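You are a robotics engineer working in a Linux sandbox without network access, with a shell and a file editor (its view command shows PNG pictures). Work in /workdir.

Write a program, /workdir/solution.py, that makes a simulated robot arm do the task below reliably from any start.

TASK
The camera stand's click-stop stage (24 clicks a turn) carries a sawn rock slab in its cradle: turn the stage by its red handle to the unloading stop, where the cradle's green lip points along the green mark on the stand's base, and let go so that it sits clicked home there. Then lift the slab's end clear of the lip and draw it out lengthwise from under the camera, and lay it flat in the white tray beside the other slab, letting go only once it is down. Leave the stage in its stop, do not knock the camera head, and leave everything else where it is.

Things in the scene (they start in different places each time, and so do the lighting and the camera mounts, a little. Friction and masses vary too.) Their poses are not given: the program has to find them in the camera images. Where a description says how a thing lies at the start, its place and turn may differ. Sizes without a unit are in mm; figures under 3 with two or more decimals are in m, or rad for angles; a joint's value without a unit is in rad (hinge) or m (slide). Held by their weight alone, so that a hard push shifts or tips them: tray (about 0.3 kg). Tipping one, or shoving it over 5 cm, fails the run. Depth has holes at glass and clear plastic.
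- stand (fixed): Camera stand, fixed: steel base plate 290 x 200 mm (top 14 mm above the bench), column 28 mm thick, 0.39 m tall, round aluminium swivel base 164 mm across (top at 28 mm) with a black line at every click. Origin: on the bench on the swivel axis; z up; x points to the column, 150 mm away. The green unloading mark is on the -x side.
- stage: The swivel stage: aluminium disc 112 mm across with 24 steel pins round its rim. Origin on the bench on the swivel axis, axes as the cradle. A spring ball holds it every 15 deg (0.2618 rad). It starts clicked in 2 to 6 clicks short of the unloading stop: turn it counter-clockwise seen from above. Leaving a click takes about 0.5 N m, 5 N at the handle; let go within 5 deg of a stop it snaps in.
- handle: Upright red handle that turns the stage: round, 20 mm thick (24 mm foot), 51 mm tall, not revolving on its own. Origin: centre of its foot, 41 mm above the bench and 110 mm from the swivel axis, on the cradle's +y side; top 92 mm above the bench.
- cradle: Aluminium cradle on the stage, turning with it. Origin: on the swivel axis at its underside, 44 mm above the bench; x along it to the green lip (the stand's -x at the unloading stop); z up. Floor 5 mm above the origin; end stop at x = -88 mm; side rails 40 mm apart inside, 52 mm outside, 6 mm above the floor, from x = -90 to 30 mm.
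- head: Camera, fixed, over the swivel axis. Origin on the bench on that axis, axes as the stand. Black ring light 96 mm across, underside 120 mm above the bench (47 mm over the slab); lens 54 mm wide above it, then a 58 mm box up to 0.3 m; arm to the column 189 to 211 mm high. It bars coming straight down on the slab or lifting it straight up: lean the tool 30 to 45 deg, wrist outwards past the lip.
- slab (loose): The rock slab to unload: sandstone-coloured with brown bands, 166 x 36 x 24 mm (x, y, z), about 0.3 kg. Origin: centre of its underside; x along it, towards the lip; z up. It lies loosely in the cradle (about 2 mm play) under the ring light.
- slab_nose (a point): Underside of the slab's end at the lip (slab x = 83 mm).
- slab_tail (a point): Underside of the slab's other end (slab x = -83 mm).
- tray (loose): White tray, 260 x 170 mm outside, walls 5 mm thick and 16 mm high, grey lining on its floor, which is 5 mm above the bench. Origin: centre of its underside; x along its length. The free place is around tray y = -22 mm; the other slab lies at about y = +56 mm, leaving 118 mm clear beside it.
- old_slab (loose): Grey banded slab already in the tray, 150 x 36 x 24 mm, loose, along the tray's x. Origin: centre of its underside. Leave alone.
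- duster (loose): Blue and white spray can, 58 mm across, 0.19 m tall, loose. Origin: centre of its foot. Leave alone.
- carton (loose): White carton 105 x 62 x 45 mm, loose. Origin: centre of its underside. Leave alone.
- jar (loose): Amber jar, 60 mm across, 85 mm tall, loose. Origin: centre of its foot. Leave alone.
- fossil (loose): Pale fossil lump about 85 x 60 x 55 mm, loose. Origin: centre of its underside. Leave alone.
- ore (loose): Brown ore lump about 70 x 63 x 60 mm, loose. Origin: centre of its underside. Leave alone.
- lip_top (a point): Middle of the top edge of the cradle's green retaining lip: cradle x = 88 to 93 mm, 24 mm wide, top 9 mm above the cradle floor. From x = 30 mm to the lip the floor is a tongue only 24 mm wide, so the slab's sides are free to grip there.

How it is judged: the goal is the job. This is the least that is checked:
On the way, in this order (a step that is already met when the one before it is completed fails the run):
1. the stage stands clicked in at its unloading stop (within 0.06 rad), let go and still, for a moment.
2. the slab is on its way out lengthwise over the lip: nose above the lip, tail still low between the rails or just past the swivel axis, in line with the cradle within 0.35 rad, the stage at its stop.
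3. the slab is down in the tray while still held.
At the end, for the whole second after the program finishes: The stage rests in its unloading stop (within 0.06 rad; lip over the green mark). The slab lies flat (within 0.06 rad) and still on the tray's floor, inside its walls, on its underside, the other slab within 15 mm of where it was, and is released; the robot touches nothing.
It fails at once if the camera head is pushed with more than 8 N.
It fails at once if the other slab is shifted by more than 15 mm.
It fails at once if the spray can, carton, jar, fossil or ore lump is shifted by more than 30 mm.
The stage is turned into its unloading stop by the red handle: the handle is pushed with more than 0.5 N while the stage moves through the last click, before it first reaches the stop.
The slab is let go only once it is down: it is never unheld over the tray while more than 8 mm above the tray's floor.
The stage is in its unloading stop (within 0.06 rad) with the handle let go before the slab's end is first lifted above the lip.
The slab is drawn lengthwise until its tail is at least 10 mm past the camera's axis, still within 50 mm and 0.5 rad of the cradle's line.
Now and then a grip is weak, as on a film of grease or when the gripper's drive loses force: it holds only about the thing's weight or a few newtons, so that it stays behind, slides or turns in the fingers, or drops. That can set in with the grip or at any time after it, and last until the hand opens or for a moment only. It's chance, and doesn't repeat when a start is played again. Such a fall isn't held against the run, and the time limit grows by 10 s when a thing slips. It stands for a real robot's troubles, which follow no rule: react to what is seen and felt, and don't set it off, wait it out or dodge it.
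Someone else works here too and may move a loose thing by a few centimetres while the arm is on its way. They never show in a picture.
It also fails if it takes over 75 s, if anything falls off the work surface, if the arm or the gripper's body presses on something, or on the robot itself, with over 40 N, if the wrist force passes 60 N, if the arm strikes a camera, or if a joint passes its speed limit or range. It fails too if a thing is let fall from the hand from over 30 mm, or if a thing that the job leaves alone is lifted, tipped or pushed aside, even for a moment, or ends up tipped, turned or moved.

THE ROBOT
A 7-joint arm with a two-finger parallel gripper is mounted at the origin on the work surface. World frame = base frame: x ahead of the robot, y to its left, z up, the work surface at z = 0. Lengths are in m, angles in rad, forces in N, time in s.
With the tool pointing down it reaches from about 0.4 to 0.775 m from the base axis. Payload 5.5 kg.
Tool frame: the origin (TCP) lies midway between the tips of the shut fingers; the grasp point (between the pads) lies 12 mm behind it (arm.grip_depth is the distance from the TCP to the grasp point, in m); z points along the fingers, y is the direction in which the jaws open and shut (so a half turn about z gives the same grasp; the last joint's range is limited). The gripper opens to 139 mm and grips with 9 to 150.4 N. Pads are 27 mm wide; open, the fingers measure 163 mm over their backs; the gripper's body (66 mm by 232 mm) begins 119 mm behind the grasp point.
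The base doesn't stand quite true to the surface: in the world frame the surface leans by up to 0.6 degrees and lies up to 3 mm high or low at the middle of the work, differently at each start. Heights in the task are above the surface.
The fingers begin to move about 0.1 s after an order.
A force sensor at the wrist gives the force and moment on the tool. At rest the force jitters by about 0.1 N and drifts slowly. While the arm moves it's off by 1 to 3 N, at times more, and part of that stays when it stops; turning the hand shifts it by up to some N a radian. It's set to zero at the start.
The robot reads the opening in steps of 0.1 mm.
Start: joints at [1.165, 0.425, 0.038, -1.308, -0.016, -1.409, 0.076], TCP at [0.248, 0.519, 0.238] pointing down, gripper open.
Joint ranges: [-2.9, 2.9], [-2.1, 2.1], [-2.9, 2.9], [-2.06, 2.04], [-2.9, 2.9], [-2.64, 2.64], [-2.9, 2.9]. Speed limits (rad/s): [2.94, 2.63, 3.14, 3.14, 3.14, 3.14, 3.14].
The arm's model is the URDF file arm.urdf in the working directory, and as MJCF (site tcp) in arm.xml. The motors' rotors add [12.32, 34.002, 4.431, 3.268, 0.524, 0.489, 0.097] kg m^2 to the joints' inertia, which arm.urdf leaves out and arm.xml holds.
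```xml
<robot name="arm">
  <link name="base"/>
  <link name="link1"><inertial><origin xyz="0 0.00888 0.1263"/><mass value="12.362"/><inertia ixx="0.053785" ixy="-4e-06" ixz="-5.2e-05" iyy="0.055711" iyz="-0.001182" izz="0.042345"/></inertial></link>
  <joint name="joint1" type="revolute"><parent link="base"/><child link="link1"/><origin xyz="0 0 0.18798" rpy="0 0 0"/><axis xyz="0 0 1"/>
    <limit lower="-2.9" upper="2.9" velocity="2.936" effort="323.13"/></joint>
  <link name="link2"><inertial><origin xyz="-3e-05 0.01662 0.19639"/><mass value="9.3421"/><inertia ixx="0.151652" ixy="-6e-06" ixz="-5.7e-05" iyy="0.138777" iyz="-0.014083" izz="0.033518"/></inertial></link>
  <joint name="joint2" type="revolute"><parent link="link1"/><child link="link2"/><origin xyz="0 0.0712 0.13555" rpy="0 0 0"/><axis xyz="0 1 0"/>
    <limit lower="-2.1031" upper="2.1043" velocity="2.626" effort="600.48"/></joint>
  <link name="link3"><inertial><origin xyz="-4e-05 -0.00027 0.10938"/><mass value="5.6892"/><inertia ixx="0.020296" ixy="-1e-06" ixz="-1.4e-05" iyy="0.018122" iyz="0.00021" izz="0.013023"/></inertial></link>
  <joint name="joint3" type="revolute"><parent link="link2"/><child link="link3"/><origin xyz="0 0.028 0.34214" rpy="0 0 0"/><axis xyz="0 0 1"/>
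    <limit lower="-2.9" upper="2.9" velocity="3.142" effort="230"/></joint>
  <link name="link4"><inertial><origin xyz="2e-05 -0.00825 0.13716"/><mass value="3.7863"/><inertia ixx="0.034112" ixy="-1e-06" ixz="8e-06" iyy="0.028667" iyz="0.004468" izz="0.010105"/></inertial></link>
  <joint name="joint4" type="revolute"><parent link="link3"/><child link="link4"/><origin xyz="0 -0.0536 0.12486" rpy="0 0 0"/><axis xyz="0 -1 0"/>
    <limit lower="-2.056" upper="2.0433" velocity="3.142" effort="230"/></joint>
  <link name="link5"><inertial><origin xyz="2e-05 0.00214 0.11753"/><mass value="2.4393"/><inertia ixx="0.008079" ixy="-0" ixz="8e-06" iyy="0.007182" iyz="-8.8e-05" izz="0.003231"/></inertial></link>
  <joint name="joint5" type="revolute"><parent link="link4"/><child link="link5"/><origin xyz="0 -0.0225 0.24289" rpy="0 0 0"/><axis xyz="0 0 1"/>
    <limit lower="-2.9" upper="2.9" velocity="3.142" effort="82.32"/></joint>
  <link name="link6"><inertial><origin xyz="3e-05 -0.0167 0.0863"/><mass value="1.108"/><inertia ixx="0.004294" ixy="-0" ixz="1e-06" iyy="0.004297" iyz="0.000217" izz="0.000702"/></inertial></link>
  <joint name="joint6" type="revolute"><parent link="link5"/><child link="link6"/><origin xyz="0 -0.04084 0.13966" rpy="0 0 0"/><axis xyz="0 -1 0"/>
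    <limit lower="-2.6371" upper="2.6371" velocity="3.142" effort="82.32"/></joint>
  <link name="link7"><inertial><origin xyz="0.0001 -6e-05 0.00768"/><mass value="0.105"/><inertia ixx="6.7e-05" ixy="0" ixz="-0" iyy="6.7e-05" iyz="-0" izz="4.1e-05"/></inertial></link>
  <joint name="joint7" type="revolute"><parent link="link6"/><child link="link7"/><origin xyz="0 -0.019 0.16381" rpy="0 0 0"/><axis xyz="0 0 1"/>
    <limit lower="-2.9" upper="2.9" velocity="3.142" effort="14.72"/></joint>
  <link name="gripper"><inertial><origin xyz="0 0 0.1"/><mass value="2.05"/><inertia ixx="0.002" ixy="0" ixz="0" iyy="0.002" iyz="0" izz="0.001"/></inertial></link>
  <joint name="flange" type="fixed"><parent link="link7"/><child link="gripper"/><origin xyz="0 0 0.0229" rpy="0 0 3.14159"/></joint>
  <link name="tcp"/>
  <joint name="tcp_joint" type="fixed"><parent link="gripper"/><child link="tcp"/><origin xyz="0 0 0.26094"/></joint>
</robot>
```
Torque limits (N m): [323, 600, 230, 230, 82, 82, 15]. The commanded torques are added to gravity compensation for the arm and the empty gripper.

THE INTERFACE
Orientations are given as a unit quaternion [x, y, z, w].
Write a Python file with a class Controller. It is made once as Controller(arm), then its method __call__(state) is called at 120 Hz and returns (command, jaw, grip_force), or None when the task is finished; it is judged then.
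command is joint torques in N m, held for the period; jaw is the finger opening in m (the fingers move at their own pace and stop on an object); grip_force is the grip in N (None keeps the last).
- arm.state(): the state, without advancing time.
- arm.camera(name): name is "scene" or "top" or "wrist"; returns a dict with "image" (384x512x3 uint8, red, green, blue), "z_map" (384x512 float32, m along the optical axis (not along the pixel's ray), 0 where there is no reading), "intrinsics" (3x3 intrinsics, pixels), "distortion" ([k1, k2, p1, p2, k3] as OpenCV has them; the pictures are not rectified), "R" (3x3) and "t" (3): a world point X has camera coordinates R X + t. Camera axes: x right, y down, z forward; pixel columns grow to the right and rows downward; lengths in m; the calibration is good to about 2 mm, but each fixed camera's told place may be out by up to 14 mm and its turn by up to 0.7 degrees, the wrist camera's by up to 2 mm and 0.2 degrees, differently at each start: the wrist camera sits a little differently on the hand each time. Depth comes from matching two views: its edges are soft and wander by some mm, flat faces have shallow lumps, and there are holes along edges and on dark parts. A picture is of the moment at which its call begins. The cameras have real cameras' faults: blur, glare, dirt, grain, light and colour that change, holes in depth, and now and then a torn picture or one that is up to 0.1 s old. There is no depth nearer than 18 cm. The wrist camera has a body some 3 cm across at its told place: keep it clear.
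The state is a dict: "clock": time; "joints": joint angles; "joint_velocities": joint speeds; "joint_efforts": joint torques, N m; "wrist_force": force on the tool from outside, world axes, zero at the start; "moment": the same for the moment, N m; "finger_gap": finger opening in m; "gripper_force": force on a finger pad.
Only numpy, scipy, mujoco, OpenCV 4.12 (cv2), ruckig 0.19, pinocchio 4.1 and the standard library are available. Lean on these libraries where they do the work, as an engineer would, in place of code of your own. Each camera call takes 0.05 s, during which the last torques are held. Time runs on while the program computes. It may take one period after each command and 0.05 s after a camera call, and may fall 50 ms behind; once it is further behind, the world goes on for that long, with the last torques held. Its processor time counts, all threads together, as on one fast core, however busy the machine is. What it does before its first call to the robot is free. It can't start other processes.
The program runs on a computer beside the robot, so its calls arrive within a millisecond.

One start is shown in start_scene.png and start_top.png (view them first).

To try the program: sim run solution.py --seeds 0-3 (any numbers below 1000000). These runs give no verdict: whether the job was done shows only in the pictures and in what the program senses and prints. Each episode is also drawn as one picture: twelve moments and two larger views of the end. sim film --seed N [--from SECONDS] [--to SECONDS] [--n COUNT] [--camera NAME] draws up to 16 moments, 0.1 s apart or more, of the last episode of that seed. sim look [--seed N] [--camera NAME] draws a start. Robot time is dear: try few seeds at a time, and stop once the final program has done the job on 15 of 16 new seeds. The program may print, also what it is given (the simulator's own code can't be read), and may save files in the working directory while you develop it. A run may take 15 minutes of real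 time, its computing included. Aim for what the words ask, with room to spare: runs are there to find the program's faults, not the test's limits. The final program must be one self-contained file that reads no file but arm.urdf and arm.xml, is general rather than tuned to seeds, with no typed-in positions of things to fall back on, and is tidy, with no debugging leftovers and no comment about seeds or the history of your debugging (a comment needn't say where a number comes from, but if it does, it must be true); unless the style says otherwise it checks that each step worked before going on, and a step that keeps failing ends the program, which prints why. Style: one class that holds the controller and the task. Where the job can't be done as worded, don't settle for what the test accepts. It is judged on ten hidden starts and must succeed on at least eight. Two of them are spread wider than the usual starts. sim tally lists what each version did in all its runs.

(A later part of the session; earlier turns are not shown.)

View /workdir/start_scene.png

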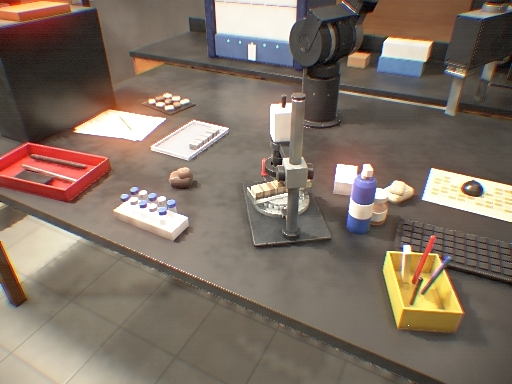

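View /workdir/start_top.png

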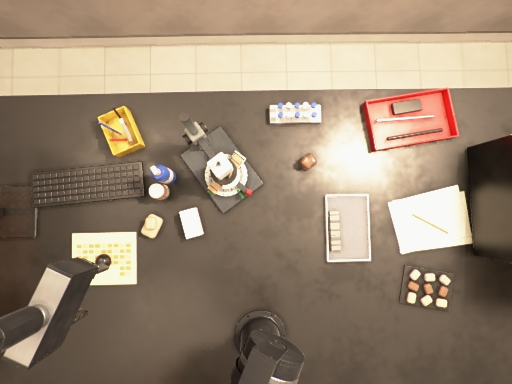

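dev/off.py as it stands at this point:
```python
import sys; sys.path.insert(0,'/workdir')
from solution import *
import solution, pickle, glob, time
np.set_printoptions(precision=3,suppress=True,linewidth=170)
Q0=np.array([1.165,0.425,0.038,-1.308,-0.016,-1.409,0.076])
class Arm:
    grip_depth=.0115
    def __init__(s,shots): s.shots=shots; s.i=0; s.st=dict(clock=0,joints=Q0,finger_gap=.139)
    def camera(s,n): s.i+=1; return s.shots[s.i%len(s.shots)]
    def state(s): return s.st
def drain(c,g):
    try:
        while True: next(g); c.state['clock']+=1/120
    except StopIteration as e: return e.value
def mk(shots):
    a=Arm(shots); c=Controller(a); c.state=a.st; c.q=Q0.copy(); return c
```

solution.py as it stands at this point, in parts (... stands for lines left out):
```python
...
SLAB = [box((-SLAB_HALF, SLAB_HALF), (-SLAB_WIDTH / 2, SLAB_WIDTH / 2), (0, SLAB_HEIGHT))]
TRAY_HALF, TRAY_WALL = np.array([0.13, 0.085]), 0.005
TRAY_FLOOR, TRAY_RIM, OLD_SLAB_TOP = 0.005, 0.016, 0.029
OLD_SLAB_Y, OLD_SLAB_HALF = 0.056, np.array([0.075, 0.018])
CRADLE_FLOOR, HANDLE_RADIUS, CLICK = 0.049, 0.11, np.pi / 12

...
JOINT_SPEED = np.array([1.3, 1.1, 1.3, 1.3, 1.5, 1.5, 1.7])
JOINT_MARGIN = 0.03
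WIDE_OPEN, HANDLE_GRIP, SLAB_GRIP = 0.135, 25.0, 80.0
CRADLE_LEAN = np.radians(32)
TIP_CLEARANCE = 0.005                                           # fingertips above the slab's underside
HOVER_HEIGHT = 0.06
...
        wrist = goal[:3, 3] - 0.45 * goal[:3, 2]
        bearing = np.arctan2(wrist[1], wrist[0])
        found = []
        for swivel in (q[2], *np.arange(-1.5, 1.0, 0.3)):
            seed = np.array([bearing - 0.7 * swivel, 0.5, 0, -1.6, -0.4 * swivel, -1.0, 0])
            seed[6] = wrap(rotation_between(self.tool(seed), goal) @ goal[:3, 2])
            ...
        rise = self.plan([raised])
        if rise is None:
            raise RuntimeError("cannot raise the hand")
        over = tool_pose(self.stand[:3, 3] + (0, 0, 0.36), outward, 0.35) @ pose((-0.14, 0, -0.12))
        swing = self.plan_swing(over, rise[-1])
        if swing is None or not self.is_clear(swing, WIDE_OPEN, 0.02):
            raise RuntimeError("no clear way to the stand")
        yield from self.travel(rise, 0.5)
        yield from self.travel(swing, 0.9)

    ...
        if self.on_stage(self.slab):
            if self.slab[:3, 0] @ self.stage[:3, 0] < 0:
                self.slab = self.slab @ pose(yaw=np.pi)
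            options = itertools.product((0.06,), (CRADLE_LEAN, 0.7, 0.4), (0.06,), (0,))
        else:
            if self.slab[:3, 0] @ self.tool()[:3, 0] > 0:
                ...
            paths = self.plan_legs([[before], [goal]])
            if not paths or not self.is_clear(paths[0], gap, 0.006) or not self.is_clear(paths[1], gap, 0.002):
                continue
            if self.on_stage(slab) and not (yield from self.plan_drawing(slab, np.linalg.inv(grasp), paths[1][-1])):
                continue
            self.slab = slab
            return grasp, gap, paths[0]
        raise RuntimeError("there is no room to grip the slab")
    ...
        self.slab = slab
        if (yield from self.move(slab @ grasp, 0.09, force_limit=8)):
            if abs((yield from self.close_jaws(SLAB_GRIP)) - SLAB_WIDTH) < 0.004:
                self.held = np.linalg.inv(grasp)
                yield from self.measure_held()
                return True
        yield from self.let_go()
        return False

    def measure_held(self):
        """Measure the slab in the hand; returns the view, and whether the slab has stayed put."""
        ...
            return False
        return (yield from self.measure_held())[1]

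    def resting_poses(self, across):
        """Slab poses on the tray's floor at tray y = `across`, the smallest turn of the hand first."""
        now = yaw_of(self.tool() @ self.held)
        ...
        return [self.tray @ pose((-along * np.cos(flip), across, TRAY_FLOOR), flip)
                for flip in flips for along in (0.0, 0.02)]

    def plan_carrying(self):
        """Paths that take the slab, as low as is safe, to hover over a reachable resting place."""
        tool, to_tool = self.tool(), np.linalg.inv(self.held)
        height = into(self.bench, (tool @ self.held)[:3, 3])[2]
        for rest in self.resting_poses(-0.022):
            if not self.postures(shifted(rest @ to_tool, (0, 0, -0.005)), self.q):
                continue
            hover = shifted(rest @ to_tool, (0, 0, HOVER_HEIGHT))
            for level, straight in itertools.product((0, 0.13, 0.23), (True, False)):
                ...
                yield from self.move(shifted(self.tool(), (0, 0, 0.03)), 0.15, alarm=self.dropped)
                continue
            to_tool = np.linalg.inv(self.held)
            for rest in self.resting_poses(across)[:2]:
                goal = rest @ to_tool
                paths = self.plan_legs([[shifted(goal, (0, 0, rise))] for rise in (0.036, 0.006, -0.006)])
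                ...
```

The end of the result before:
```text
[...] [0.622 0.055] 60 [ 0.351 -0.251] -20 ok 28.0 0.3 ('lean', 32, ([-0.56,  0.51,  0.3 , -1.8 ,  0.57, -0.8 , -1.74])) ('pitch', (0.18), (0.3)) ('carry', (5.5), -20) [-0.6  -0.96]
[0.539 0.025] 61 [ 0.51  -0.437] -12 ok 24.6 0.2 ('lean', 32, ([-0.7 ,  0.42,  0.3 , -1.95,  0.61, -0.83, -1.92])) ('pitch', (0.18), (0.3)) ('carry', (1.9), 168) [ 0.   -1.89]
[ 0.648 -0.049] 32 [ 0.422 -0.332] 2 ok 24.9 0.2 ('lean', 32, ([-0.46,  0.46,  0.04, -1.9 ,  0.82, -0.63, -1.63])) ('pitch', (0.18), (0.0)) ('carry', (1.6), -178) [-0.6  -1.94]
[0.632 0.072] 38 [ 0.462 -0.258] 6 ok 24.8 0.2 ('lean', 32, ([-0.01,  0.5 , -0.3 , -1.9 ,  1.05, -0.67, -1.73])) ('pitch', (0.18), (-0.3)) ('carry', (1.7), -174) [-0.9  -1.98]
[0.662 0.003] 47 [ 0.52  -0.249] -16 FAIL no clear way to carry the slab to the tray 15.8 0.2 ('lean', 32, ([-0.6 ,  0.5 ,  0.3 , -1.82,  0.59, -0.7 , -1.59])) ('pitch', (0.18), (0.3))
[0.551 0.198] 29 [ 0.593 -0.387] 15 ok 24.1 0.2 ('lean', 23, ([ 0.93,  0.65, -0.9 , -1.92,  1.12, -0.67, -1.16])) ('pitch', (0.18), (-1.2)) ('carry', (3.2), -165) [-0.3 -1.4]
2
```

```bash
cd /workdir; python - <<'E'
s=open('solution.py').read()
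def rep(a,b):
    global s
    assert s.count(a)==1,a
    s=s.replace(a,b)
rep('''        over = tool_pose(self.stand[:3, 3] + (0, 0, 0.36), outward, 0.35) @ pose((-0.14, 0, -0.12))
        swing = self.plan_swing(over, rise[-1])
        if swing is None or not self.is_clear(swing, WIDE_OPEN, 0.02):
            raise RuntimeError("no clear way to the stand")
''','''        for turn, lean in itertools.product((0, -0.3, -0.6, 0.3), (0.35, 0.1)):
            spot = self.stand[:3, 3] + pose(yaw=outward + turn)[:3, :3] @ (0.18, 0, 0.42)
            swing = self.plan_swing(tool_pose(spot, outward + turn, lean), rise[-1])
            if swing is not None and self.is_clear(swing, WIDE_OPEN, 0.02):
                break
            yield
        else:
            raise RuntimeError("no clear way to the stand")
''')
a=s.index('    def resting_poses');b=s.index('    def plan_carrying')
s=s[:a]+'''    def resting_poses(self, slab, across=FREE_PLACE_Y, flips=(0, np.pi)):
        """Slab poses on the tray's floor: square and central first, turned end for end last."""
        nearest = 0 if slab[:3, 0] @ self.tray[:3, 0] > 0 else np.pi
        return [self.tray @ pose((0, across, TRAY_FLOOR), nearest + flip) @ pose((-along, 0, 0), skew)
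                for flip in flips for skew in (0, 0.12, -0.12) for along in (0, 0.022)]

    def can_rest(self, rest, held):
        """Whether the arm reaches a resting pose, with some room for the tray being elsewhere."""
        goal = rest @ np.linalg.inv(held)
        return all(self.postures(shifted(goal, offset * rest[:3, 0]), self.q) for offset in (0.012, -0.012))

'''+s[b:]
rep('''        for rest in self.resting_poses(-0.022):
            if not self.postures(shifted(rest @ to_tool, (0, 0, -0.005)), self.q):
''','''        for rest in self.resting_poses(tool @ self.held):
            if not self.can_rest(rest, self.held):
''')
rep("self.resting_poses(across)[:2]:","self.resting_poses(self.tool() @ self.held, across, flips=(0,)):")
rep("OLD_SLAB_Y, OLD_SLAB_HALF = 0.056, np.array([0.075, 0.018])","OLD_SLAB_Y, OLD_SLAB_HALF, FREE_PLACE_Y = 0.056, np.array([0.075, 0.018]), -0.022")
rep("CRADLE_LEAN = np.radians(32)","CRADLE_LEANS = np.radians([32, 30, 26, 22, 42])                 # below 30 deg only for lack of reach")
rep("(CRADLE_LEAN, 0.7, 0.4)","CRADLE_LEANS")
rep("np.arange(-1.5, 1.0, 0.3)","np.arange(-1.6, 0.7, 0.2)")
rep('''            if self.on_stage(slab) and not (yield from self.plan_drawing(slab, np.linalg.inv(grasp), paths[1][-1])):
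                continue
''','''            held = np.linalg.inv(grasp)
            if not any(self.can_rest(rest, held) for rest in self.resting_poses(slab)):
                continue
            if self.on_stage(slab) and not (yield from self.plan_drawing(slab, held, paths[1][-1])):
                continue
''')
open('solution.py','w').write(s)
E
python dev/t2.py 150 1 > t2.log; grep FAIL t2.log; grep -o "'lean', [0-9]*" t2.log | sort | uniq -c; head -16 t2.log | cut -c1-200
cat > dev/w.py <<'E'
import sys; sys.path.insert(0,'/workdir')
import solution as S, numpy as np, pickle, zlib, time
np.set_printoptions(precision=4,suppress=True,linewidth=170)
def sh(T): 
    return f"{(T[:3,3]*1000).round(1)} ypr {S.Rotation.from_matrix(T[:3,:3]).as_euler('ZYX').round(3)}"
class Controller(S.Controller):
    verbose=True
    def __init__(s,arm):
        super().__init__(arm); s.log=[]; s.views=[]; s.key=None; s.gaps=[]
    def v(s,t):
        if s.verbose: s.say(t)
    def __call__(s,st):
        r=super().__call__(st)
        s.log.append(np.r_[st['clock'],s.q-s.state['joints'],st['wrist_force'],st['finger_gap'],st['gripper_force'],s.tool(st['joints'])[:3,3]])
        if r is None:
            pickle.dump(dict(log=np.array(s.log),views=s.views,stand=s.stand,stage=s.stage,tray=s.tray,bench=s.bench,clutter=s.clutter),open(f'/workdir/data/r{s.key}.pkl','wb')); s.say(f'saved r{s.key}')
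        return r
    def depth_view(s,n,f):
        v=yield from super().depth_view(n,f)
        if s.key is None: s.key=zlib.crc32(v['t'].tobytes())%10000
        s.views.append(dict(v,state=s.state,slab=s.slab,held=s.held,tray=s.tray)); return v
    def follow(s,path,speed,**k):
        i=len(s.log); r=yield from super().follow(path,speed,**k); L=np.array(s.log[i:])
        if len(L) and (not r or speed<.2 or 'alarm' in k): s.v(f"follow v={speed} ok={r} dF={np.linalg.norm(L[:,8:11]-L[0,8:11],axis=1).max():.1f} err={abs(L[:,1:8]).max():.4f} gap={L[-1,11]:.4f} gf={L[-1,12]:.0f}")
        return r
    def measure_stand(s,p):
        a=s.stand; r=super().measure_stand(p); s.v(f"stand {r} {sh(s.stand)} from {sh(a)}"); return r
    def measure_stage(s,p):
        r=super().measure_stage(p); s.v(f"stage {r if r is None else round(r/S.CLICK,2)}"); return r
    def fit_slab(s,v,p,g):
        r=super().fit_slab(v,p,g); s.v(f"slab sup={r[1]:.2f} rel guess {sh(S.relative(g,r[0]))}"); return r
    def match_tray(s,*a):
        r=yield from super().match_tray(*a); s.v(f"tray {r[1]:.2f} {sh(r[0])}"); return r
    def measure_tray(s,v):
        r=yield from super().measure_tray(v); s.v(f"across {r} {sh(s.tray)}"); return r
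    def close_jaws(s,f):
        a=s.tool(); r=yield from super().close_jaws(f); s.v(f"closed {r:.4f} moved {(S.relative(a,s.tool())[:3,3]*1000).round(1)}"); return r
    def lies_in_tray(s):
        s.say('in tray '+sh(S.relative(s.tray,s.slab))); return super().lies_in_tray()
    def let_go(s):
        if s.held is not None: s.v('release at '+sh(S.relative(s.tray,s.tool(s.state['joints'])@s.held)))
        yield from super().let_go()
E
sim run dev/w.py --seeds 0
```

```text
[ 0.636 -0.107] 56 [ 0.383 -0.4  ] -8 FAIL the handle's arc is out of reach 3.8 0.2
[0.663 0.035] 56 [ 0.348 -0.397] 3 FAIL the handle's arc is out of reach 3.5 0.2
[ 0.619 -0.084] 55 [ 0.596 -0.463] 6 FAIL the handle's arc is out of reach 3.7 0.1
[0.648 0.196] 59 [ 0.361 -0.4  ] -2 FAIL the handle's arc is out of reach 3.4 0.1
[ 0.649 -0.032] 62 [ 0.455 -0.361] -15 FAIL the handle's arc is out of reach 3.6 0.2
[0.642 0.202] 60 [ 0.519 -0.359] -21 FAIL the handle's arc is out of reach 3.4 0.1
[ 0.624 -0.091] 60 [ 0.546 -0.5  ] 15 FAIL the handle's arc is out of reach 3.7 0.2
[0.638 0.137] 61 [ 0.332 -0.381] -10 FAIL the handle's arc is out of reach 3.5 0.2
[0.478 0.147] 36 [ 0.436 -0.335] 23 FAIL there is no room to grip the slab 10.6 0.1
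[0.472 0.1  ] 36 [ 0.636 -0.458] -8 FAIL there is no room to grip the slab 10.5 0.1
[0.667 0.057] 59 [ 0.58  -0.482] -13 FAIL the handle's arc is out of reach 3.5 0.1
[0.668 0.189] 62 [ 0.635 -0.306] -9 FAIL the handle's arc is out of reach 3.4 0.1
[0.535 0.088] 37 [ 0.508 -0.274] -10 FAIL a move is out of the arm's reach 19.4 0.2 ('lean', 32, ([ 0.53,  1.12, -1.4 , -2.03,  1.72, -1.52, -2.13])) ('pitch', (0.26), (-1.2)) ('carry', (1.9), 170)
      3 'lean', 22
     14 'lean', 26
      7 'lean', 30
    130 'lean', 32
[ 0.564 -0.086] 48 [ 0.529 -0.401] 16 ok 24.6 0.2 ('lean', 32, ([-0.79,  0.47,  0.2 , -1.88,  0.64, -0.85, -1.89])) ('pitch', (0.18), (0.2)) ('carry', (1.5), -164) [ 0.2  -1.65]
[0.63  0.165] 41 [ 0.517 -0.269] 0 ok 24.8 0.2 ('lean', 32, ([ 0.12,  0.46, -0.2 , -1.94,  1.  , -0.55, -1.58])) ('pitch', (0.18), (-0.4)) ('carry', (2.1), 180) [-0.6  -1.99]
[0.594 0.124] 37 [ 0.469 -0.389] -8 ok 23.7 0.2 ('lean', 32, ([ 0.33,  0.53, -0.6 , -1.97,  1.27, -0.71, -1.8 ])) ('pitch', (0.18), (-0.8)) ('carry', (2.5), 172) [-0.4  -1.91]
[0.581 0.021] 39 [ 0.601 -0.281] 16 ok 22.7 0.2 ('lean', 32, ([-0.09,  0.49, -0.4 , -1.95,  1.08, -0.79, -1.93])) ('pitch', (0.18), (-0.4)) ('carry', (1.7), -164) [-0.2  -1.71]
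[ 0.586 -0.098] 45 [ 0.535 -0.467] 0 ok 22.8 0.2 ('lean', 32, ([-0.66,  0.51,  0.04, -1.81,  0.72, -0.87, -1.9 ])) ('pitch', (0.18), (0.04)) ('carry', (1.7), 180) [ 0.04 -1.65]
[0.547 0.024] 37 [ 0.427 -0.473] 0 ok 25.2 0.2 ('lean', 32, ([ 0.16,  0.63, -0.8 , -1.97,  1.31, -0.98, -2.1 ])) ('pitch', (0.18), (-0.8)) ('carry', (2.4), 180) [-0.2  -1.68]
[0.518 0.082] 44 [ 0.367 -0.305] 8 ok 23.5 0.2 ('lean', 32, ([ 0.35,  0.75, -1.  , -2.  ,  1.42, -1.15, -2.21])) ('pitch', (0.18), (-1.0)) ('carry', (1.9), -172) [-0.6  -1.98]
[0.599 0.09 ] 44 [ 0.391 -0.239] 8 ok 23.5 0.2 ('lean', 32, ([-0.09,  0.45, -0.2 , -1.95,  0.98, -0.69, -1.79])) ('pitch', (0.18), (-0.4)) ('carry', (1.7), -165) [-0.8 -2. ]
[ 0.564 -0.052] 51 [ 0.523 -0.401] 8 ok 22.8 0.2 ('lean', 32, ([-0.73,  0.46,  0.2 , -1.89,  0.65, -0.84, -1.9 ])) ('pitch', (0.18), (0.2)) ('carry', (1.6), -172) [ 0.2  -1.77]
[0.5   0.122] 51 [ 0.529 -0.329] -8 ok 24.7 0.2 ('lean', 32, ([ 0.41,  0.75, -1.  , -2.  ,  1.4 , -1.17, -2.25])) ('pitch', (0.18), (-1.0)) ('carry', (2.1), 172) [-0.4  -1.96]
[0.533 0.103] 36 [ 0.499 -0.485] -8 ok 26.2 0.2 ('lean', 30, ([ 0.61,  0.87, -1.2 , -2.02,  1.57, -1.17, -1.99])) ('pitch', (0.26), (-1.2)) ('carry', (2.9), 172) [-0.2  -1.67]
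[0.602 0.156] 56 [ 0.571 -0.269] 0 ok 22.7 0.2 ('lean', 32, ([-0.18,  0.45,  0.04, -1.91,  0.81, -0.69, -1.74])) ('pitch', (0.18), (-0.0)) ('carry', (1.9), -180) [-0.4  -1.93]
[0.568 0.1  ] 39 [ 0.547 -0.317] 0 ok 23.1 0.2 ('lean', 32, ([ 0.36,  0.62, -0.8 , -1.97,  1.36, -0.9 , -1.97])) ('pitch', (0.18), (-1.0)) ('carry', (2.1), -180) [-0.2  -1.92]
[0.602 0.061] 37 [ 0.499 -0.251] 16 ok 24.4 0.2 ('lean', 32, ([ 0.03,  0.49, -0.4 , -1.95,  1.12, -0.71, -1.82])) ('pitch', (0.18), (-0.6)) ('carry', (1.6), -164) [-0.2  -1.95]
[0.558 0.079] 42 [ 0.457 -0.275] -8 ok 23.0 0.2 ('lean', 32, ([ 0.15,  0.53, -0.6 , -1.98,  1.21, -0.85, -2.  ])) ('pitch', (0.18), (-0.8)) ('carry', (1.6), 179) [-1.2  -2.01]
[0.569 0.201] 40 [ 0.601 -0.335] 0 ok 25.3 0.2 ('lean', 32, ([ 0.63,  0.61, -0.8 , -1.98,  1.41, -0.77, -1.8 ])) ('pitch', (0.18), (-1.2)) ('carry', (2.7), -180) [-0.2  -1.79]
seed 0: ran (34.57 s, 0.5 s of it while the program computed)
  peaks (forces smoothed over 0.04 s; joint_speed as a share of its limit): {'wrist_N': 29.6, 'joint_speed': 0.54}
  printed:
      0.8 s  tray 0.55 [ 499. -485.    0.] ypr [-0.14  0.    0.  ]
      4.8 s  stand True [522.9 102.1   2. ] ypr [ 0.63  -0.001  0.007] from [532.6 102.6   0. ] ypr [0.624 0.    0.   ]
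      4.9 s  stage 2.97
      4.9 s  turning the stage by 3.0 clicks
      6.6 s  follow v=0.12 ok=True dF=2.3 err=0.0013 gap=0.0560 gf=0
      7.3 s  closed 0.0187 moved [-0.   0.3  0. ]
      8.8 s  follow v=0.08 ok=True dF=11.5 err=0.0034 gap=0.0187 gf=25
     11.6 s  stage -0.04
     11.6 s  the stage is in its unloading stop
     12.0 s  slab sup=0.40 rel guess [-0.   0.9  0.3] ypr [-0.001  0.004 -0.003]
     12.0 s  slab sup=0.42 rel guess [ 40.3 -17.9   4. ] ypr [-0.169 -0.078  0.004]
     12.1 s  slab sup=0.21 rel guess [45.9 15.5  0.6] ypr [ 0.045 -0.007  0.105]
     13.8 s  slab sup=0.34 rel guess [-1.  -0.4 -0.4] ypr [ 0.004 -0.001  0.004]
     15.0 s  follow v=0.09 ok=True dF=1.5 err=0.0011 gap=0.0600 gf=0
     15.7 s  closed 0.0356 moved [-0. -0. -0.]
     15.9 s  slab sup=0.29 rel guess [-0.  0.  0.] ypr [-0.    -0.    -0.004]
     17.0 s  follow v=0.03 ok=True dF=12.1 err=0.0057 gap=0.0356 gf=79
     18.2 s  follow v=0.09 ok=True dF=4.9 err=0.0018 gap=0.0356 gf=79
     18.5 s  slab sup=0.69 rel guess [ 0.   1.1 -0.3] ypr [ 0.005 -0.004 -0.001]
     20.0 s  follow v=0.09 ok=True dF=2.8 err=0.0014 gap=0.0356 gf=79
     20.2 s  slab sup=0.96 rel guess [ 1.   0.2 -0.1] ypr [-0.022 -0.001 -0.001]
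     23.2 s  follow v=0.2 ok=True dF=2.8 err=0.0023 gap=0.0356 gf=79
     23.5 s  slab sup=0.96 rel guess [-0.   0.3 -0.1] ypr [-0.    -0.     0.004]
     23.7 s  tray 0.61 [16.5  4.5  0. ] ypr [-0.035  0.     0.   ]
     23.7 s  across -0.03387917108579345 [ 506.3 -483.3   -0.6] ypr [-0.175  0.004  0.006]
     24.4 s  follow v=0.15 ok=True dF=1.8 err=0.0023 gap=0.0356 gf=79
     24.7 s  slab sup=0.96 rel guess [ 0. -2. -0.] ypr [-0.027  0.     0.001]
     25.0 s  tray 0.61 [-10.5   1.5   0. ] ypr [0. 0. 0.]
     25.0 s  across -0.02170855454713211 [ 496.2 -480.    -0.5] ypr [-0.175  0.004  0.006]
     25.6 s  follow v=0.15 ok=True dF=1.7 err=0.0004 gap=0.0356 gf=79
     25.9 s  slab sup=0.96 rel guess [ 0.  -0.4  0. ] ypr [ 0.004 -0.    -0.002]
     26.2 s  tray 0.63 [-1.5 -1.5  0. ] ypr [0. 0. 0.]
     26.2 s  across -0.020972610377564784 [ 494.5 -481.2   -0.5] ypr [-0.175  0.004  0.006]
     27.1 s  follow v=0.07 ok=True dF=1.6 err=0.0013 gap=0.0356 gf=79
     28.2 s  follow v=0.012 ok=False dF=38.0 err=0.0012 gap=0.0356 gf=79
     28.2 s  release at [  0.6 -21.1   4.1] ypr [ 3.141  0.001 -0.001]
     29.4 s  follow v=0.15 ok=True dF=2.3 err=0.0025 gap=0.0520 gf=0
     31.1 s  slab sup=0.97 rel guess [-1.   0.4  1. ] ypr [ 0.01   0.005 -0.005]
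     31.1 s  slab sup=0.97 rel guess [ 1.  -0.1 -0.3] ypr [-0.01  -0.    -0.011]
     31.2 s  slab sup=0.78 rel guess [ 0.  -3.  -0.3] ypr [-0.005 -0.    -0.01 ]
     31.2 s  in tray [  2.1 -21.4   4.3] ypr [-3.131  0.005 -0.005]
     31.2 s  the slab lies in the tray
     33.3 s  stage -0.0
     33.3 s  the stage is in its unloading stop
     33.3 s  saved r6540
seed 0 drawn, picture: /workdir/pics/film_22_0.png
1 run
```

View /workdir/pics/film_22_0.png

```bash
cd /workdir; cat > dev/e.py <<'E'
from off import *
d=pickle.load(open(f'data/r{sys.argv[1]}.pkl','rb'));L=d['log']
for a,b,st in eval(sys.argv[2]):
    for r in L[(L[:,0]>a)&(L[:,0]<b)][::st]: print(f'{r[0]:.3f}',(r[1:8]*1e3).round(1),(r[8:11]@d['stage'][:3,:3]).round(1),r[11].round(4),r[12].round(),(into(d['stage'],r[13:16])*1e3).round(1))
    print()
ims=[v['image'][:256,:,::-1] for v in d['views'][1:]]
while len(ims)%3: ims.append(ims[0]*0)
cv2.imwrite('m.png',np.vstack([np.hstack(ims[i:i+3]) for i in range(0,len(ims),3)]))
E
python dev/e.py 6540 "[(7.3,9,10),(15,17.3,8),(27.9,28.5,2)]"
```

View /workdir/m.png

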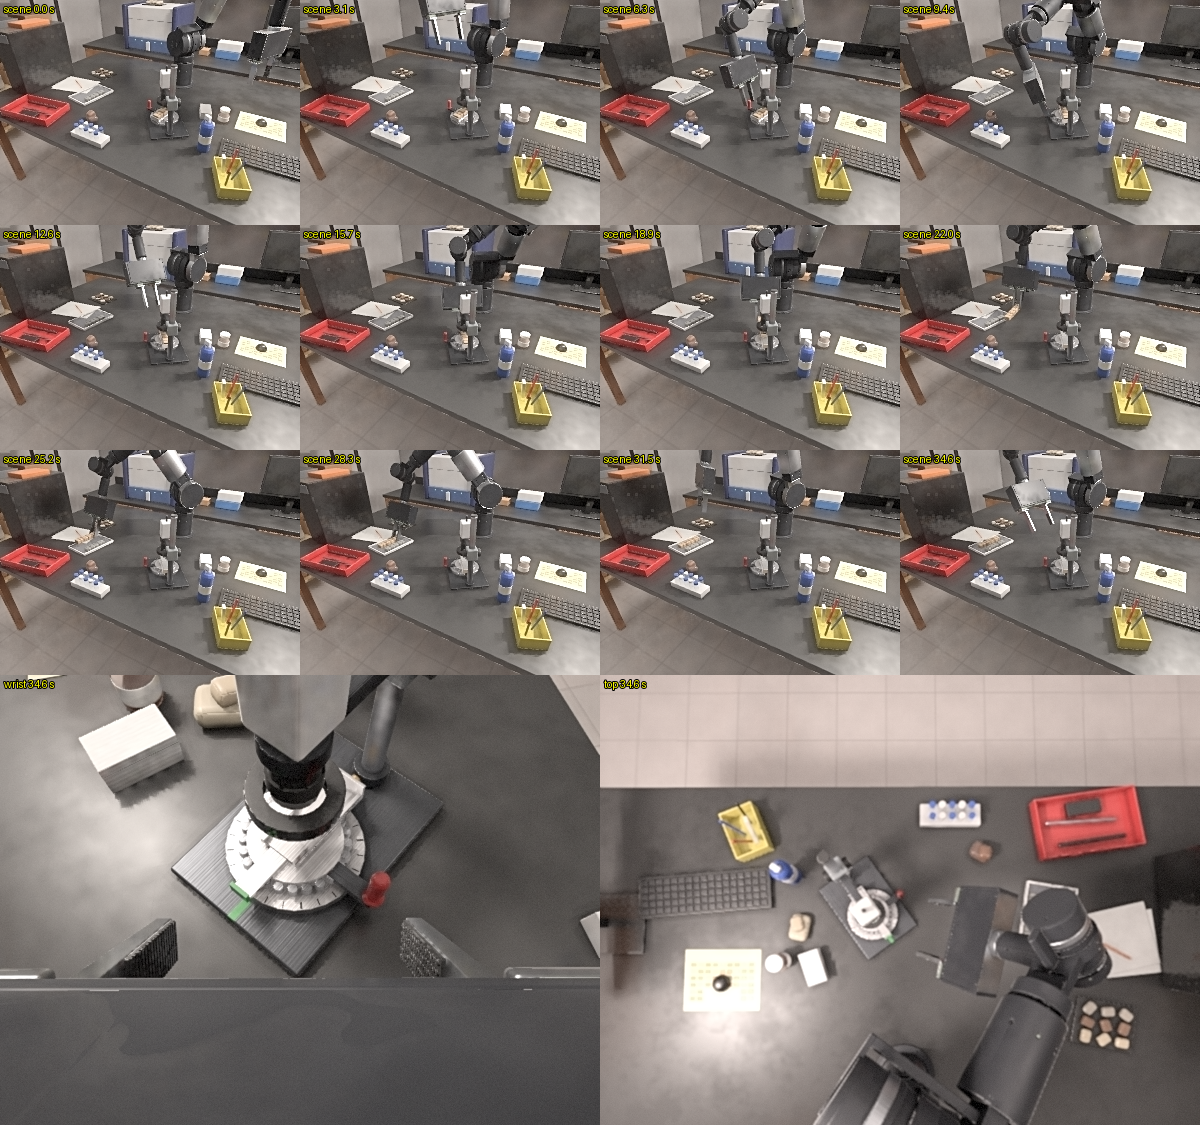

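```text
7.308 [ 0.   0.   0.  -0.   0.2 -0.5 -0.2] [ 2.5  0.9 12.7] 0.0187 25.0 [74.3 76.2 64.1]
7.392 [-0.2 -0.2  0.4 -0.2  0.1  0.6  0.9] [ 6.7  1.  13. ] 0.0187 25.0 [74.2 76.3 64.1]
7.475 [-0.4 -0.2  0.5  0.   0.7  2.9 -0.6] [10.2 -2.1 14.2] 0.0187 25.0 [73.6 76.8 64.1]
7.558 [-0.2 -0.1  0.5  0.2  0.2  2.8 -1.5] [ 6.8 -1.7 11.2] 0.0187 25.0 [71.  79.4 64.1]
7.642 [-0.1 -0.1  0.5  0.1 -0.6  0.8  0. ] [ 7.4  0.4 11.8] 0.0187 25.0 [66.2 83.5 64.1]
7.725 [-0.  -0.1  0.4 -0.1 -1.2 -0.5  1.7] [ 3.8 -0.6 10.6] 0.0187 25.0 [60.5 87.9 64.1]
7.808 [-0.  -0.   0.4 -0.3 -1.3 -1.4  2.3] [ 0.3  0.6 11.3] 0.0187 25.0 [54.6 91.8 64.2]
7.892 [ 0.  -0.   0.5  0.3  0.6  1.7  0.9] [ 9.1 -0.8 16. ] 0.0187 25.0 [50.5 94.2 64.1]
7.975 [ 0.  -0.   0.4  0.2  0.4  1.2 -1.5] [ 7.1  0.8 11.2] 0.0187 25.0 [44.4 97.3 64.2]
8.058 [-0.   0.   0.3 -0.1 -0.2 -0.5  0.2] [ 3.4  0.7 10.6] 0.0187 25.0 [ 37.3 100.4  64.2]
8.142 [-0.   0.1  0.1 -0.3 -0.5 -1.5  1.6] [ 3.6  2.1 12.9] 0.0187 25.0 [ 30.4 102.7  64.2]
8.225 [0.  0.  0.1 0.1 1.4 0.8 1.1] [11.9  2.3 15.4] 0.0187 25.0 [ 25.5 104.1  64.2]
8.308 [-0.   0.1  0.1  0.2  1.6  1.1 -1.6] [ 6.9  3.7 12.9] 0.0187 25.0 [ 19.2 105.5  64.2]
8.392 [-0.1  0.1  0.   0.   0.2 -0.5 -0.1] [ 3.4  2.9 14.7] 0.0187 25.0 [ 11.8 106.7  64.3]
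8.475 [-0.  -0.  -0.  -0.4 -0.8 -1.   1.6] [ 2.3  3.2 14.2] 0.0187 25.0 [  5.9 107.2  64.3]
8.558 [-0.  -0.1 -0.  -0.5 -1.  -1.3  2. ] [ 1.   3.8 13.7] 0.0187 25.0 [  2.  107.4  64.3]
8.642 [-0.  -0.  -0.  -0.4 -1.  -1.   1.5] [ 0.9  3.8 13.1] 0.0187 25.0 [  0.1 107.4  64.3]
8.725 [ 0.   0.   0.  -0.2 -0.6 -0.4  0.6] [ 1.8  3.4 12.8] 0.0187 25.0 [ -0.  107.4  64.3]
8.808 [ 0.1  0.   0.  -0.1 -0.6 -0.4  0.4] [ 2.2  2.8 13.2] 0.0187 25.0 [ -0.  107.4  64.3]
8.892 [ 0.1  0.   0.  -0.1 -0.6 -0.4  0.4] [ 2.2  2.7 13.2] 0.0187 25.0 [ -0.  107.4  64.3]
8.975 [ 0.1  0.   0.  -0.1 -0.6 -0.4  0.4] [ 2.2  2.9 13.1] 0.0187 25.0 [ -0.  107.4  64.3]

15.008 [ 0.1  0.  -0.   0.3 -0.3 -0.1  0.2] [-0.1  0.3  0.5] 0.06 0.0 [54.1  0.5 59.7]
15.075 [ 0.1  0.  -0.   0.3 -0.3 -0.1  0.2] [-0.2  0.2  0.4] 0.0596 0.0 [54.1  0.5 59.7]
15.142 [ 0.1  0.  -0.   0.3 -0.3 -0.1  0.2] [-0.1  0.2  0.3] 0.0481 0.0 [54.1  0.5 59.7]
15.208 [ 0.1  0.  -0.1  0.3 -0.3 -0.   0.1] [-1.1 -1.6  0.4] 0.0363 12.0 [54.   0.5 59.7]
15.275 [ 0.1  0.  -0.   0.2 -0.3 -0.1  0.1] [ 0.   0.3 -0.8] 0.0363 12.0 [54.   0.5 59.7]
15.342 [ 0.1  0.  -0.1  0.2 -0.3 -0.   0.2] [ 0.6 -1.7 -0.7] 0.0356 79.0 [54.   0.5 59.7]
15.408 [ 0.1  0.  -0.   0.2 -0.3 -0.1  0.1] [ 0.2  0.3 -1.1] 0.0356 79.0 [54.   0.5 59.7]
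15.475 [ 0.   0.  -0.   0.1 -0.3 -0.1  0.1] [ 0.1  0.3 -1.4] 0.0356 79.0 [53.9  0.5 59.7]
15.542 [ 0.   0.  -0.   0.1 -0.3 -0.1  0.1] [ 0.1  0.2 -1.3] 0.0356 79.0 [53.9  0.6 59.7]
15.608 [ 0.   0.  -0.   0.1 -0.3 -0.1  0.1] [ 0.2  0.3 -1.5] 0.0356 79.0 [53.9  0.6 59.7]
15.675 [-0.   0.  -0.   0.1 -0.3 -0.1  0.1] [ 0.1  0.5 -1.3] 0.0356 79.0 [53.9  0.6 59.7]
15.742 [-0.   0.  -0.   0.  -0.3 -0.1  0.1] [ 0.   0.3 -1.5] 0.0356 79.0 [53.9  0.6 59.7]
15.808 [-0.   0.  -0.   0.  -0.3 -0.1  0.1] [ 0.2  0.4 -1.4] 0.0356 79.0 [53.9  0.6 59.7]
15.975 [-0.   0.  -0.   0.  -0.3 -0.1  0.1] [ 0.1  0.1 -1.5] 0.0356 79.0 [53.9  0.6 59.7]
16.042 [-0.  -0.2  0.3 -0.  -0.3  0.2  0.6] [-0.2  1.2 -1.5] 0.0356 79.0 [54.   0.5 59.7]
16.108 [-0.2 -0.3  0.5 -0.4  0.2  0.8  0.4] [-0.3  0.7 -0.9] 0.0356 79.0 [54.2  0.1 59.8]
16.175 [-0.4 -0.2  0.5 -0.7  0.1  0.6  0.4] [-0.4  0.8  0.2] 0.0356 79.0 [54.7 -0.7 59.8]
16.242 [-0.7 -0.   0.6 -0.8 -0.9 -1.2  0.1] [-2.   5.9  0.9] 0.0356 80.0 [55.4 -1.2 60. ]
16.308 [-1.1  0.4  0.7 -0.5 -2.1 -3.9 -0.8] [-2.1  9.   2.5] 0.0356 80.0 [56.4 -1.4 60.3]
16.375 [-1.3  0.6  0.8 -0.3 -2.6 -5.5 -1.6] [-1.9 10.7  3. ] 0.0356 80.0 [57.5 -1.5 61.1]
16.442 [-1.2  0.6  0.7 -0.2 -2.2 -5.4 -1.8] [-1.2 10.4  3.3] 0.0356 80.0 [58.3 -1.5 62.4]
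16.508 [-0.6  0.3  0.4 -0.1 -0.9 -3.3 -1.3] [-1.6  7.7  3.5] 0.0356 80.0 [58.6 -1.5 64.2]
16.575 [ 0.2 -0.1  0.1 -0.   0.7  0.3 -0.4] [1.  4.  2.3] 0.0356 80.0 [58.4 -1.3 66.4]
16.642 [ 0.9 -0.5 -0.3  0.   1.8  4.2  1.3] [0.3 0.3 0.9] 0.0356 79.0 [57.6 -1.3 68.7]
16.708 [ 1.  -0.6 -0.6  0.1  2.2  5.6  2.4] [-0.4 -0.9 -2.3] 0.0356 79.0 [56.4 -0.6 70.8]
16.775 [ 0.7 -0.5 -0.6  0.3  2.2  4.5  1.9] [-0.1 -0.2 -2.2] 0.0356 79.0 [55.1  0.9 72.5]
16.842 [ 0.4 -0.3 -0.4  0.2  1.7  2.9  1. ] [-0.9  0.5 -2.6] 0.0356 79.0 [54.2  2.1 73.5]
16.908 [ 0.4 -0.2 -0.3  0.4  1.1  1.7  0.3] [-0.4  0.7 -2.9] 0.0356 79.0 [53.8  2.7 73.9]
16.975 [ 0.4 -0.2 -0.2  0.4  0.9  1.8  0.4] [-0.1  0.2 -2.8] 0.0356 79.0 [53.8  2.7 73.9]
17.042 [ 0.4 -0.2 -0.5  0.3  0.9  1.5  0.2] [-0.2 -0.2 -2.9] 0.0356 79.0 [53.8  2.8 73.9]
17.108 [ 0.2  0.  -0.6 -0.2  1.   0.9  0.5] [-1.5 -2.1 -2.4] 0.0356 79.0 [54.2  3.1 74.2]
17.175 [ 0.1  0.2 -0.5 -0.4  1.1  0.7  1.5] [-1.3 -2.2 -2.6] 0.0356 79.0 [56.   3.2 74.7]
17.242 [ 0.   0.2 -0.4 -0.3  1.1  0.6  1.5] [-1.1 -1.8 -2.8] 0.0356 79.0 [59.2  3.2 75.1]

27.908 [ 0.  -0.  -0.   0.  -0.1 -0.2  0.1] [-0.3  1.1 -2.7] 0.0356 79.0 [421.4 432.3  17.8]
27.925 [ 0.  -0.  -0.   0.  -0.1 -0.2  0.1] [-0.   0.8 -2.9] 0.0356 79.0 [421.4 432.3  17.6]
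27.942 [ 0.  -0.  -0.   0.  -0.1 -0.2  0.1] [ 0.3  0.7 -2.6] 0.0356 79.0 [421.4 432.3  17.4]
27.958 [ 0.  -0.  -0.   0.  -0.1 -0.1  0.1] [-0.1  0.7 -2.8] 0.0356 79.0 [421.4 432.3  17.2]
27.975 [ 0.  -0.  -0.   0.  -0.1 -0.1  0.1] [ 0.   0.6 -2.8] 0.0356 79.0 [421.4 432.3  17. ]
27.992 [ 0.  -0.  -0.   0.  -0.  -0.1  0.1] [-0.2  0.6 -2.6] 0.0356 79.0 [421.4 432.3  16.8]
28.008 [ 0.  -0.  -0.   0.  -0.  -0.1  0. ] [-0.2  0.6 -2.7] 0.0356 79.0 [421.4 432.3  16.6]
28.025 [ 0.  -0.  -0.   0.  -0.  -0.1  0. ] [-0.3  0.5 -2.5] 0.0356 79.0 [421.4 432.3  16.4]
28.042 [ 0.  -0.  -0.   0.  -0.  -0.1  0. ] [-0.1  0.6 -1.7] 0.0356 79.0 [421.4 432.3  16.2]
28.058 [ 0.   0.  -0.  -0.  -0.1 -0.1  0. ] [0.4 0.1 0. ] 0.0356 79.0 [421.4 432.3  16. ]
28.075 [ 0.   0.1  0.  -0.1 -0.2  0.1 -0. ] [ 1.9 -3.3 13.9] 0.0356 79.0 [421.4 432.4  15.9]
28.092 [ 0.1  0.2  0.1 -0.3 -0.4  0.3 -0.1] [ 3.8 -4.2 25. ] 0.0356 79.0 [421.3 432.5  15.9]
28.108 [ 0.1  0.3  0.1 -0.4 -0.7  0.6 -0.1] [ 5.6 -6.  32.1] 0.0356 79.0 [421.2 432.6  15.8]
28.125 [ 0.2  0.4  0.1 -0.5 -1.   0.7 -0.2] [ 5.6 -6.4 34.3] 0.0356 79.0 [421.1 432.6  15.8]
28.142 [ 0.2  0.5  0.1 -0.5 -1.2  0.8 -0.2] [ 4.8 -5.3 30.5] 0.0356 79.0 [421.1 432.7  15.8]
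28.158 [ 0.2  0.5  0.1 -0.6 -1.2  0.8 -0.3] [ 4.6 -5.1 29. ] 0.0356 79.0 [421.1 432.7  15.8]
28.175 [ 0.2  0.5  0.1 -0.6 -1.2  0.8 -0.3] [ 4.7 -5.2 29.1] 0.0356 79.0 [421.1 432.7  15.8]
28.192 [ 0.2  0.5  0.1 -0.6 -1.2  0.8 -0.3] [ 4.8 -5.3 29.2] 0.0356 79.0 [421.1 432.7  15.8]
28.208 [ 0.2  0.5  0.1 -0.6 -1.2  0.8 -0.3] [ 4.6 -5.3 29.1] 0.0356 79.0 [421.1 432.7  15.8]
28.225 [ 0.2  0.5  0.1 -0.6 -1.2  0.8 -0.3] [ 4.7 -5.2 29.1] 0.0356 79.0 [421.1 432.7  15.8]
28.242 [ 0.2  0.5  0.1 -0.6 -1.2  0.8 -0.3] [ 4.7 -5.2 29.1] 0.0356 79.0 [421.1 432.7  15.8]
28.258 [ 0.2  0.5  0.1 -0.6 -1.2  0.8 -0.3] [ 4.6 -5.4 29. ] 0.0356 79.0 [421.1 432.7  15.8]
28.275 [ 0.2  0.5  0.1 -0.6 -1.2  0.8 -0.3] [ 4.7 -5.2 29.1] 0.0356 79.0 [421.1 432.7  15.8]
28.292 [ 0.2  0.5  0.  -0.6 -1.2  0.8 -0.3] [-0.8 -1.3 17.1] 0.036 10.0 [421.  432.7  15.8]
28.308 [ 0.2  0.2 -0.1 -0.3 -1.1  0.8 -0.3] [-1.2  0.2 -1.1] 0.0377 0.0 [420.9 432.5  15.6]
28.325 [ 0.2  0.1 -0.1 -0.2 -1.1  0.8 -0.3] [ 0.2 -0.3 -0.2] 0.0404 0.0 [421.  432.4  15.4]
28.342 [ 0.2  0.1 -0.1 -0.1 -1.1  0.8 -0.2] [0.4 0.4 1.2] 0.0436 0.0 [421.  432.3  15.4]
28.358 [ 0.2 -0.  -0.1 -0.  -1.1  0.8 -0.3] [-0.6  0.1  0.1] 0.0461 0.0 [420.9 432.2  15.3]
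28.375 [ 0.2 -0.1 -0.1  0.  -1.1  0.8 -0.3] [-0.5  0.6  0.4] 0.0478 0.0 [420.9 432.2  15.2]
28.392 [ 0.2 -0.1 -0.1  0.1 -1.1  0.8 -0.3] [0.2 0.6 0.5] 0.0491 0.0 [421.  432.1  15.2]
28.408 [ 0.2 -0.2 -0.1  0.1 -1.1  0.8 -0.3] [-0.1  0.5  0.5] 0.0499 0.0 [420.9 432.1  15.1]
28.425 [ 0.2 -0.2 -0.1  0.1 -1.1  0.8 -0.3] [-0.3  0.6  0.5] 0.0506 0.0 [420.9 432.1  15.1]
28.442 [ 0.2 -0.2 -0.1  0.1 -1.1  0.8 -0.3] [0.1 0.5 0.5] 0.051 0.0 [420.9 432.1  15.1]
28.458 [ 0.2 -0.2 -0.1  0.1 -1.1  0.8 -0.3] [-0.1  0.5  0.5] 0.0513 0.0 [420.9 432.1  15.1]
28.475 [ 0.2 -0.2 -0.1  0.1 -1.1  0.8 -0.3] [-0.2  0.7  0.5] 0.0515 0.0 [420.9 432.1  15.1]
28.492 [ 0.2 -0.2 -0.1  0.1 -1.1  0.8 -0.3] [-0.1  0.6  0.3] 0.0516 0.0 [420.9 432.1  15.1]
```

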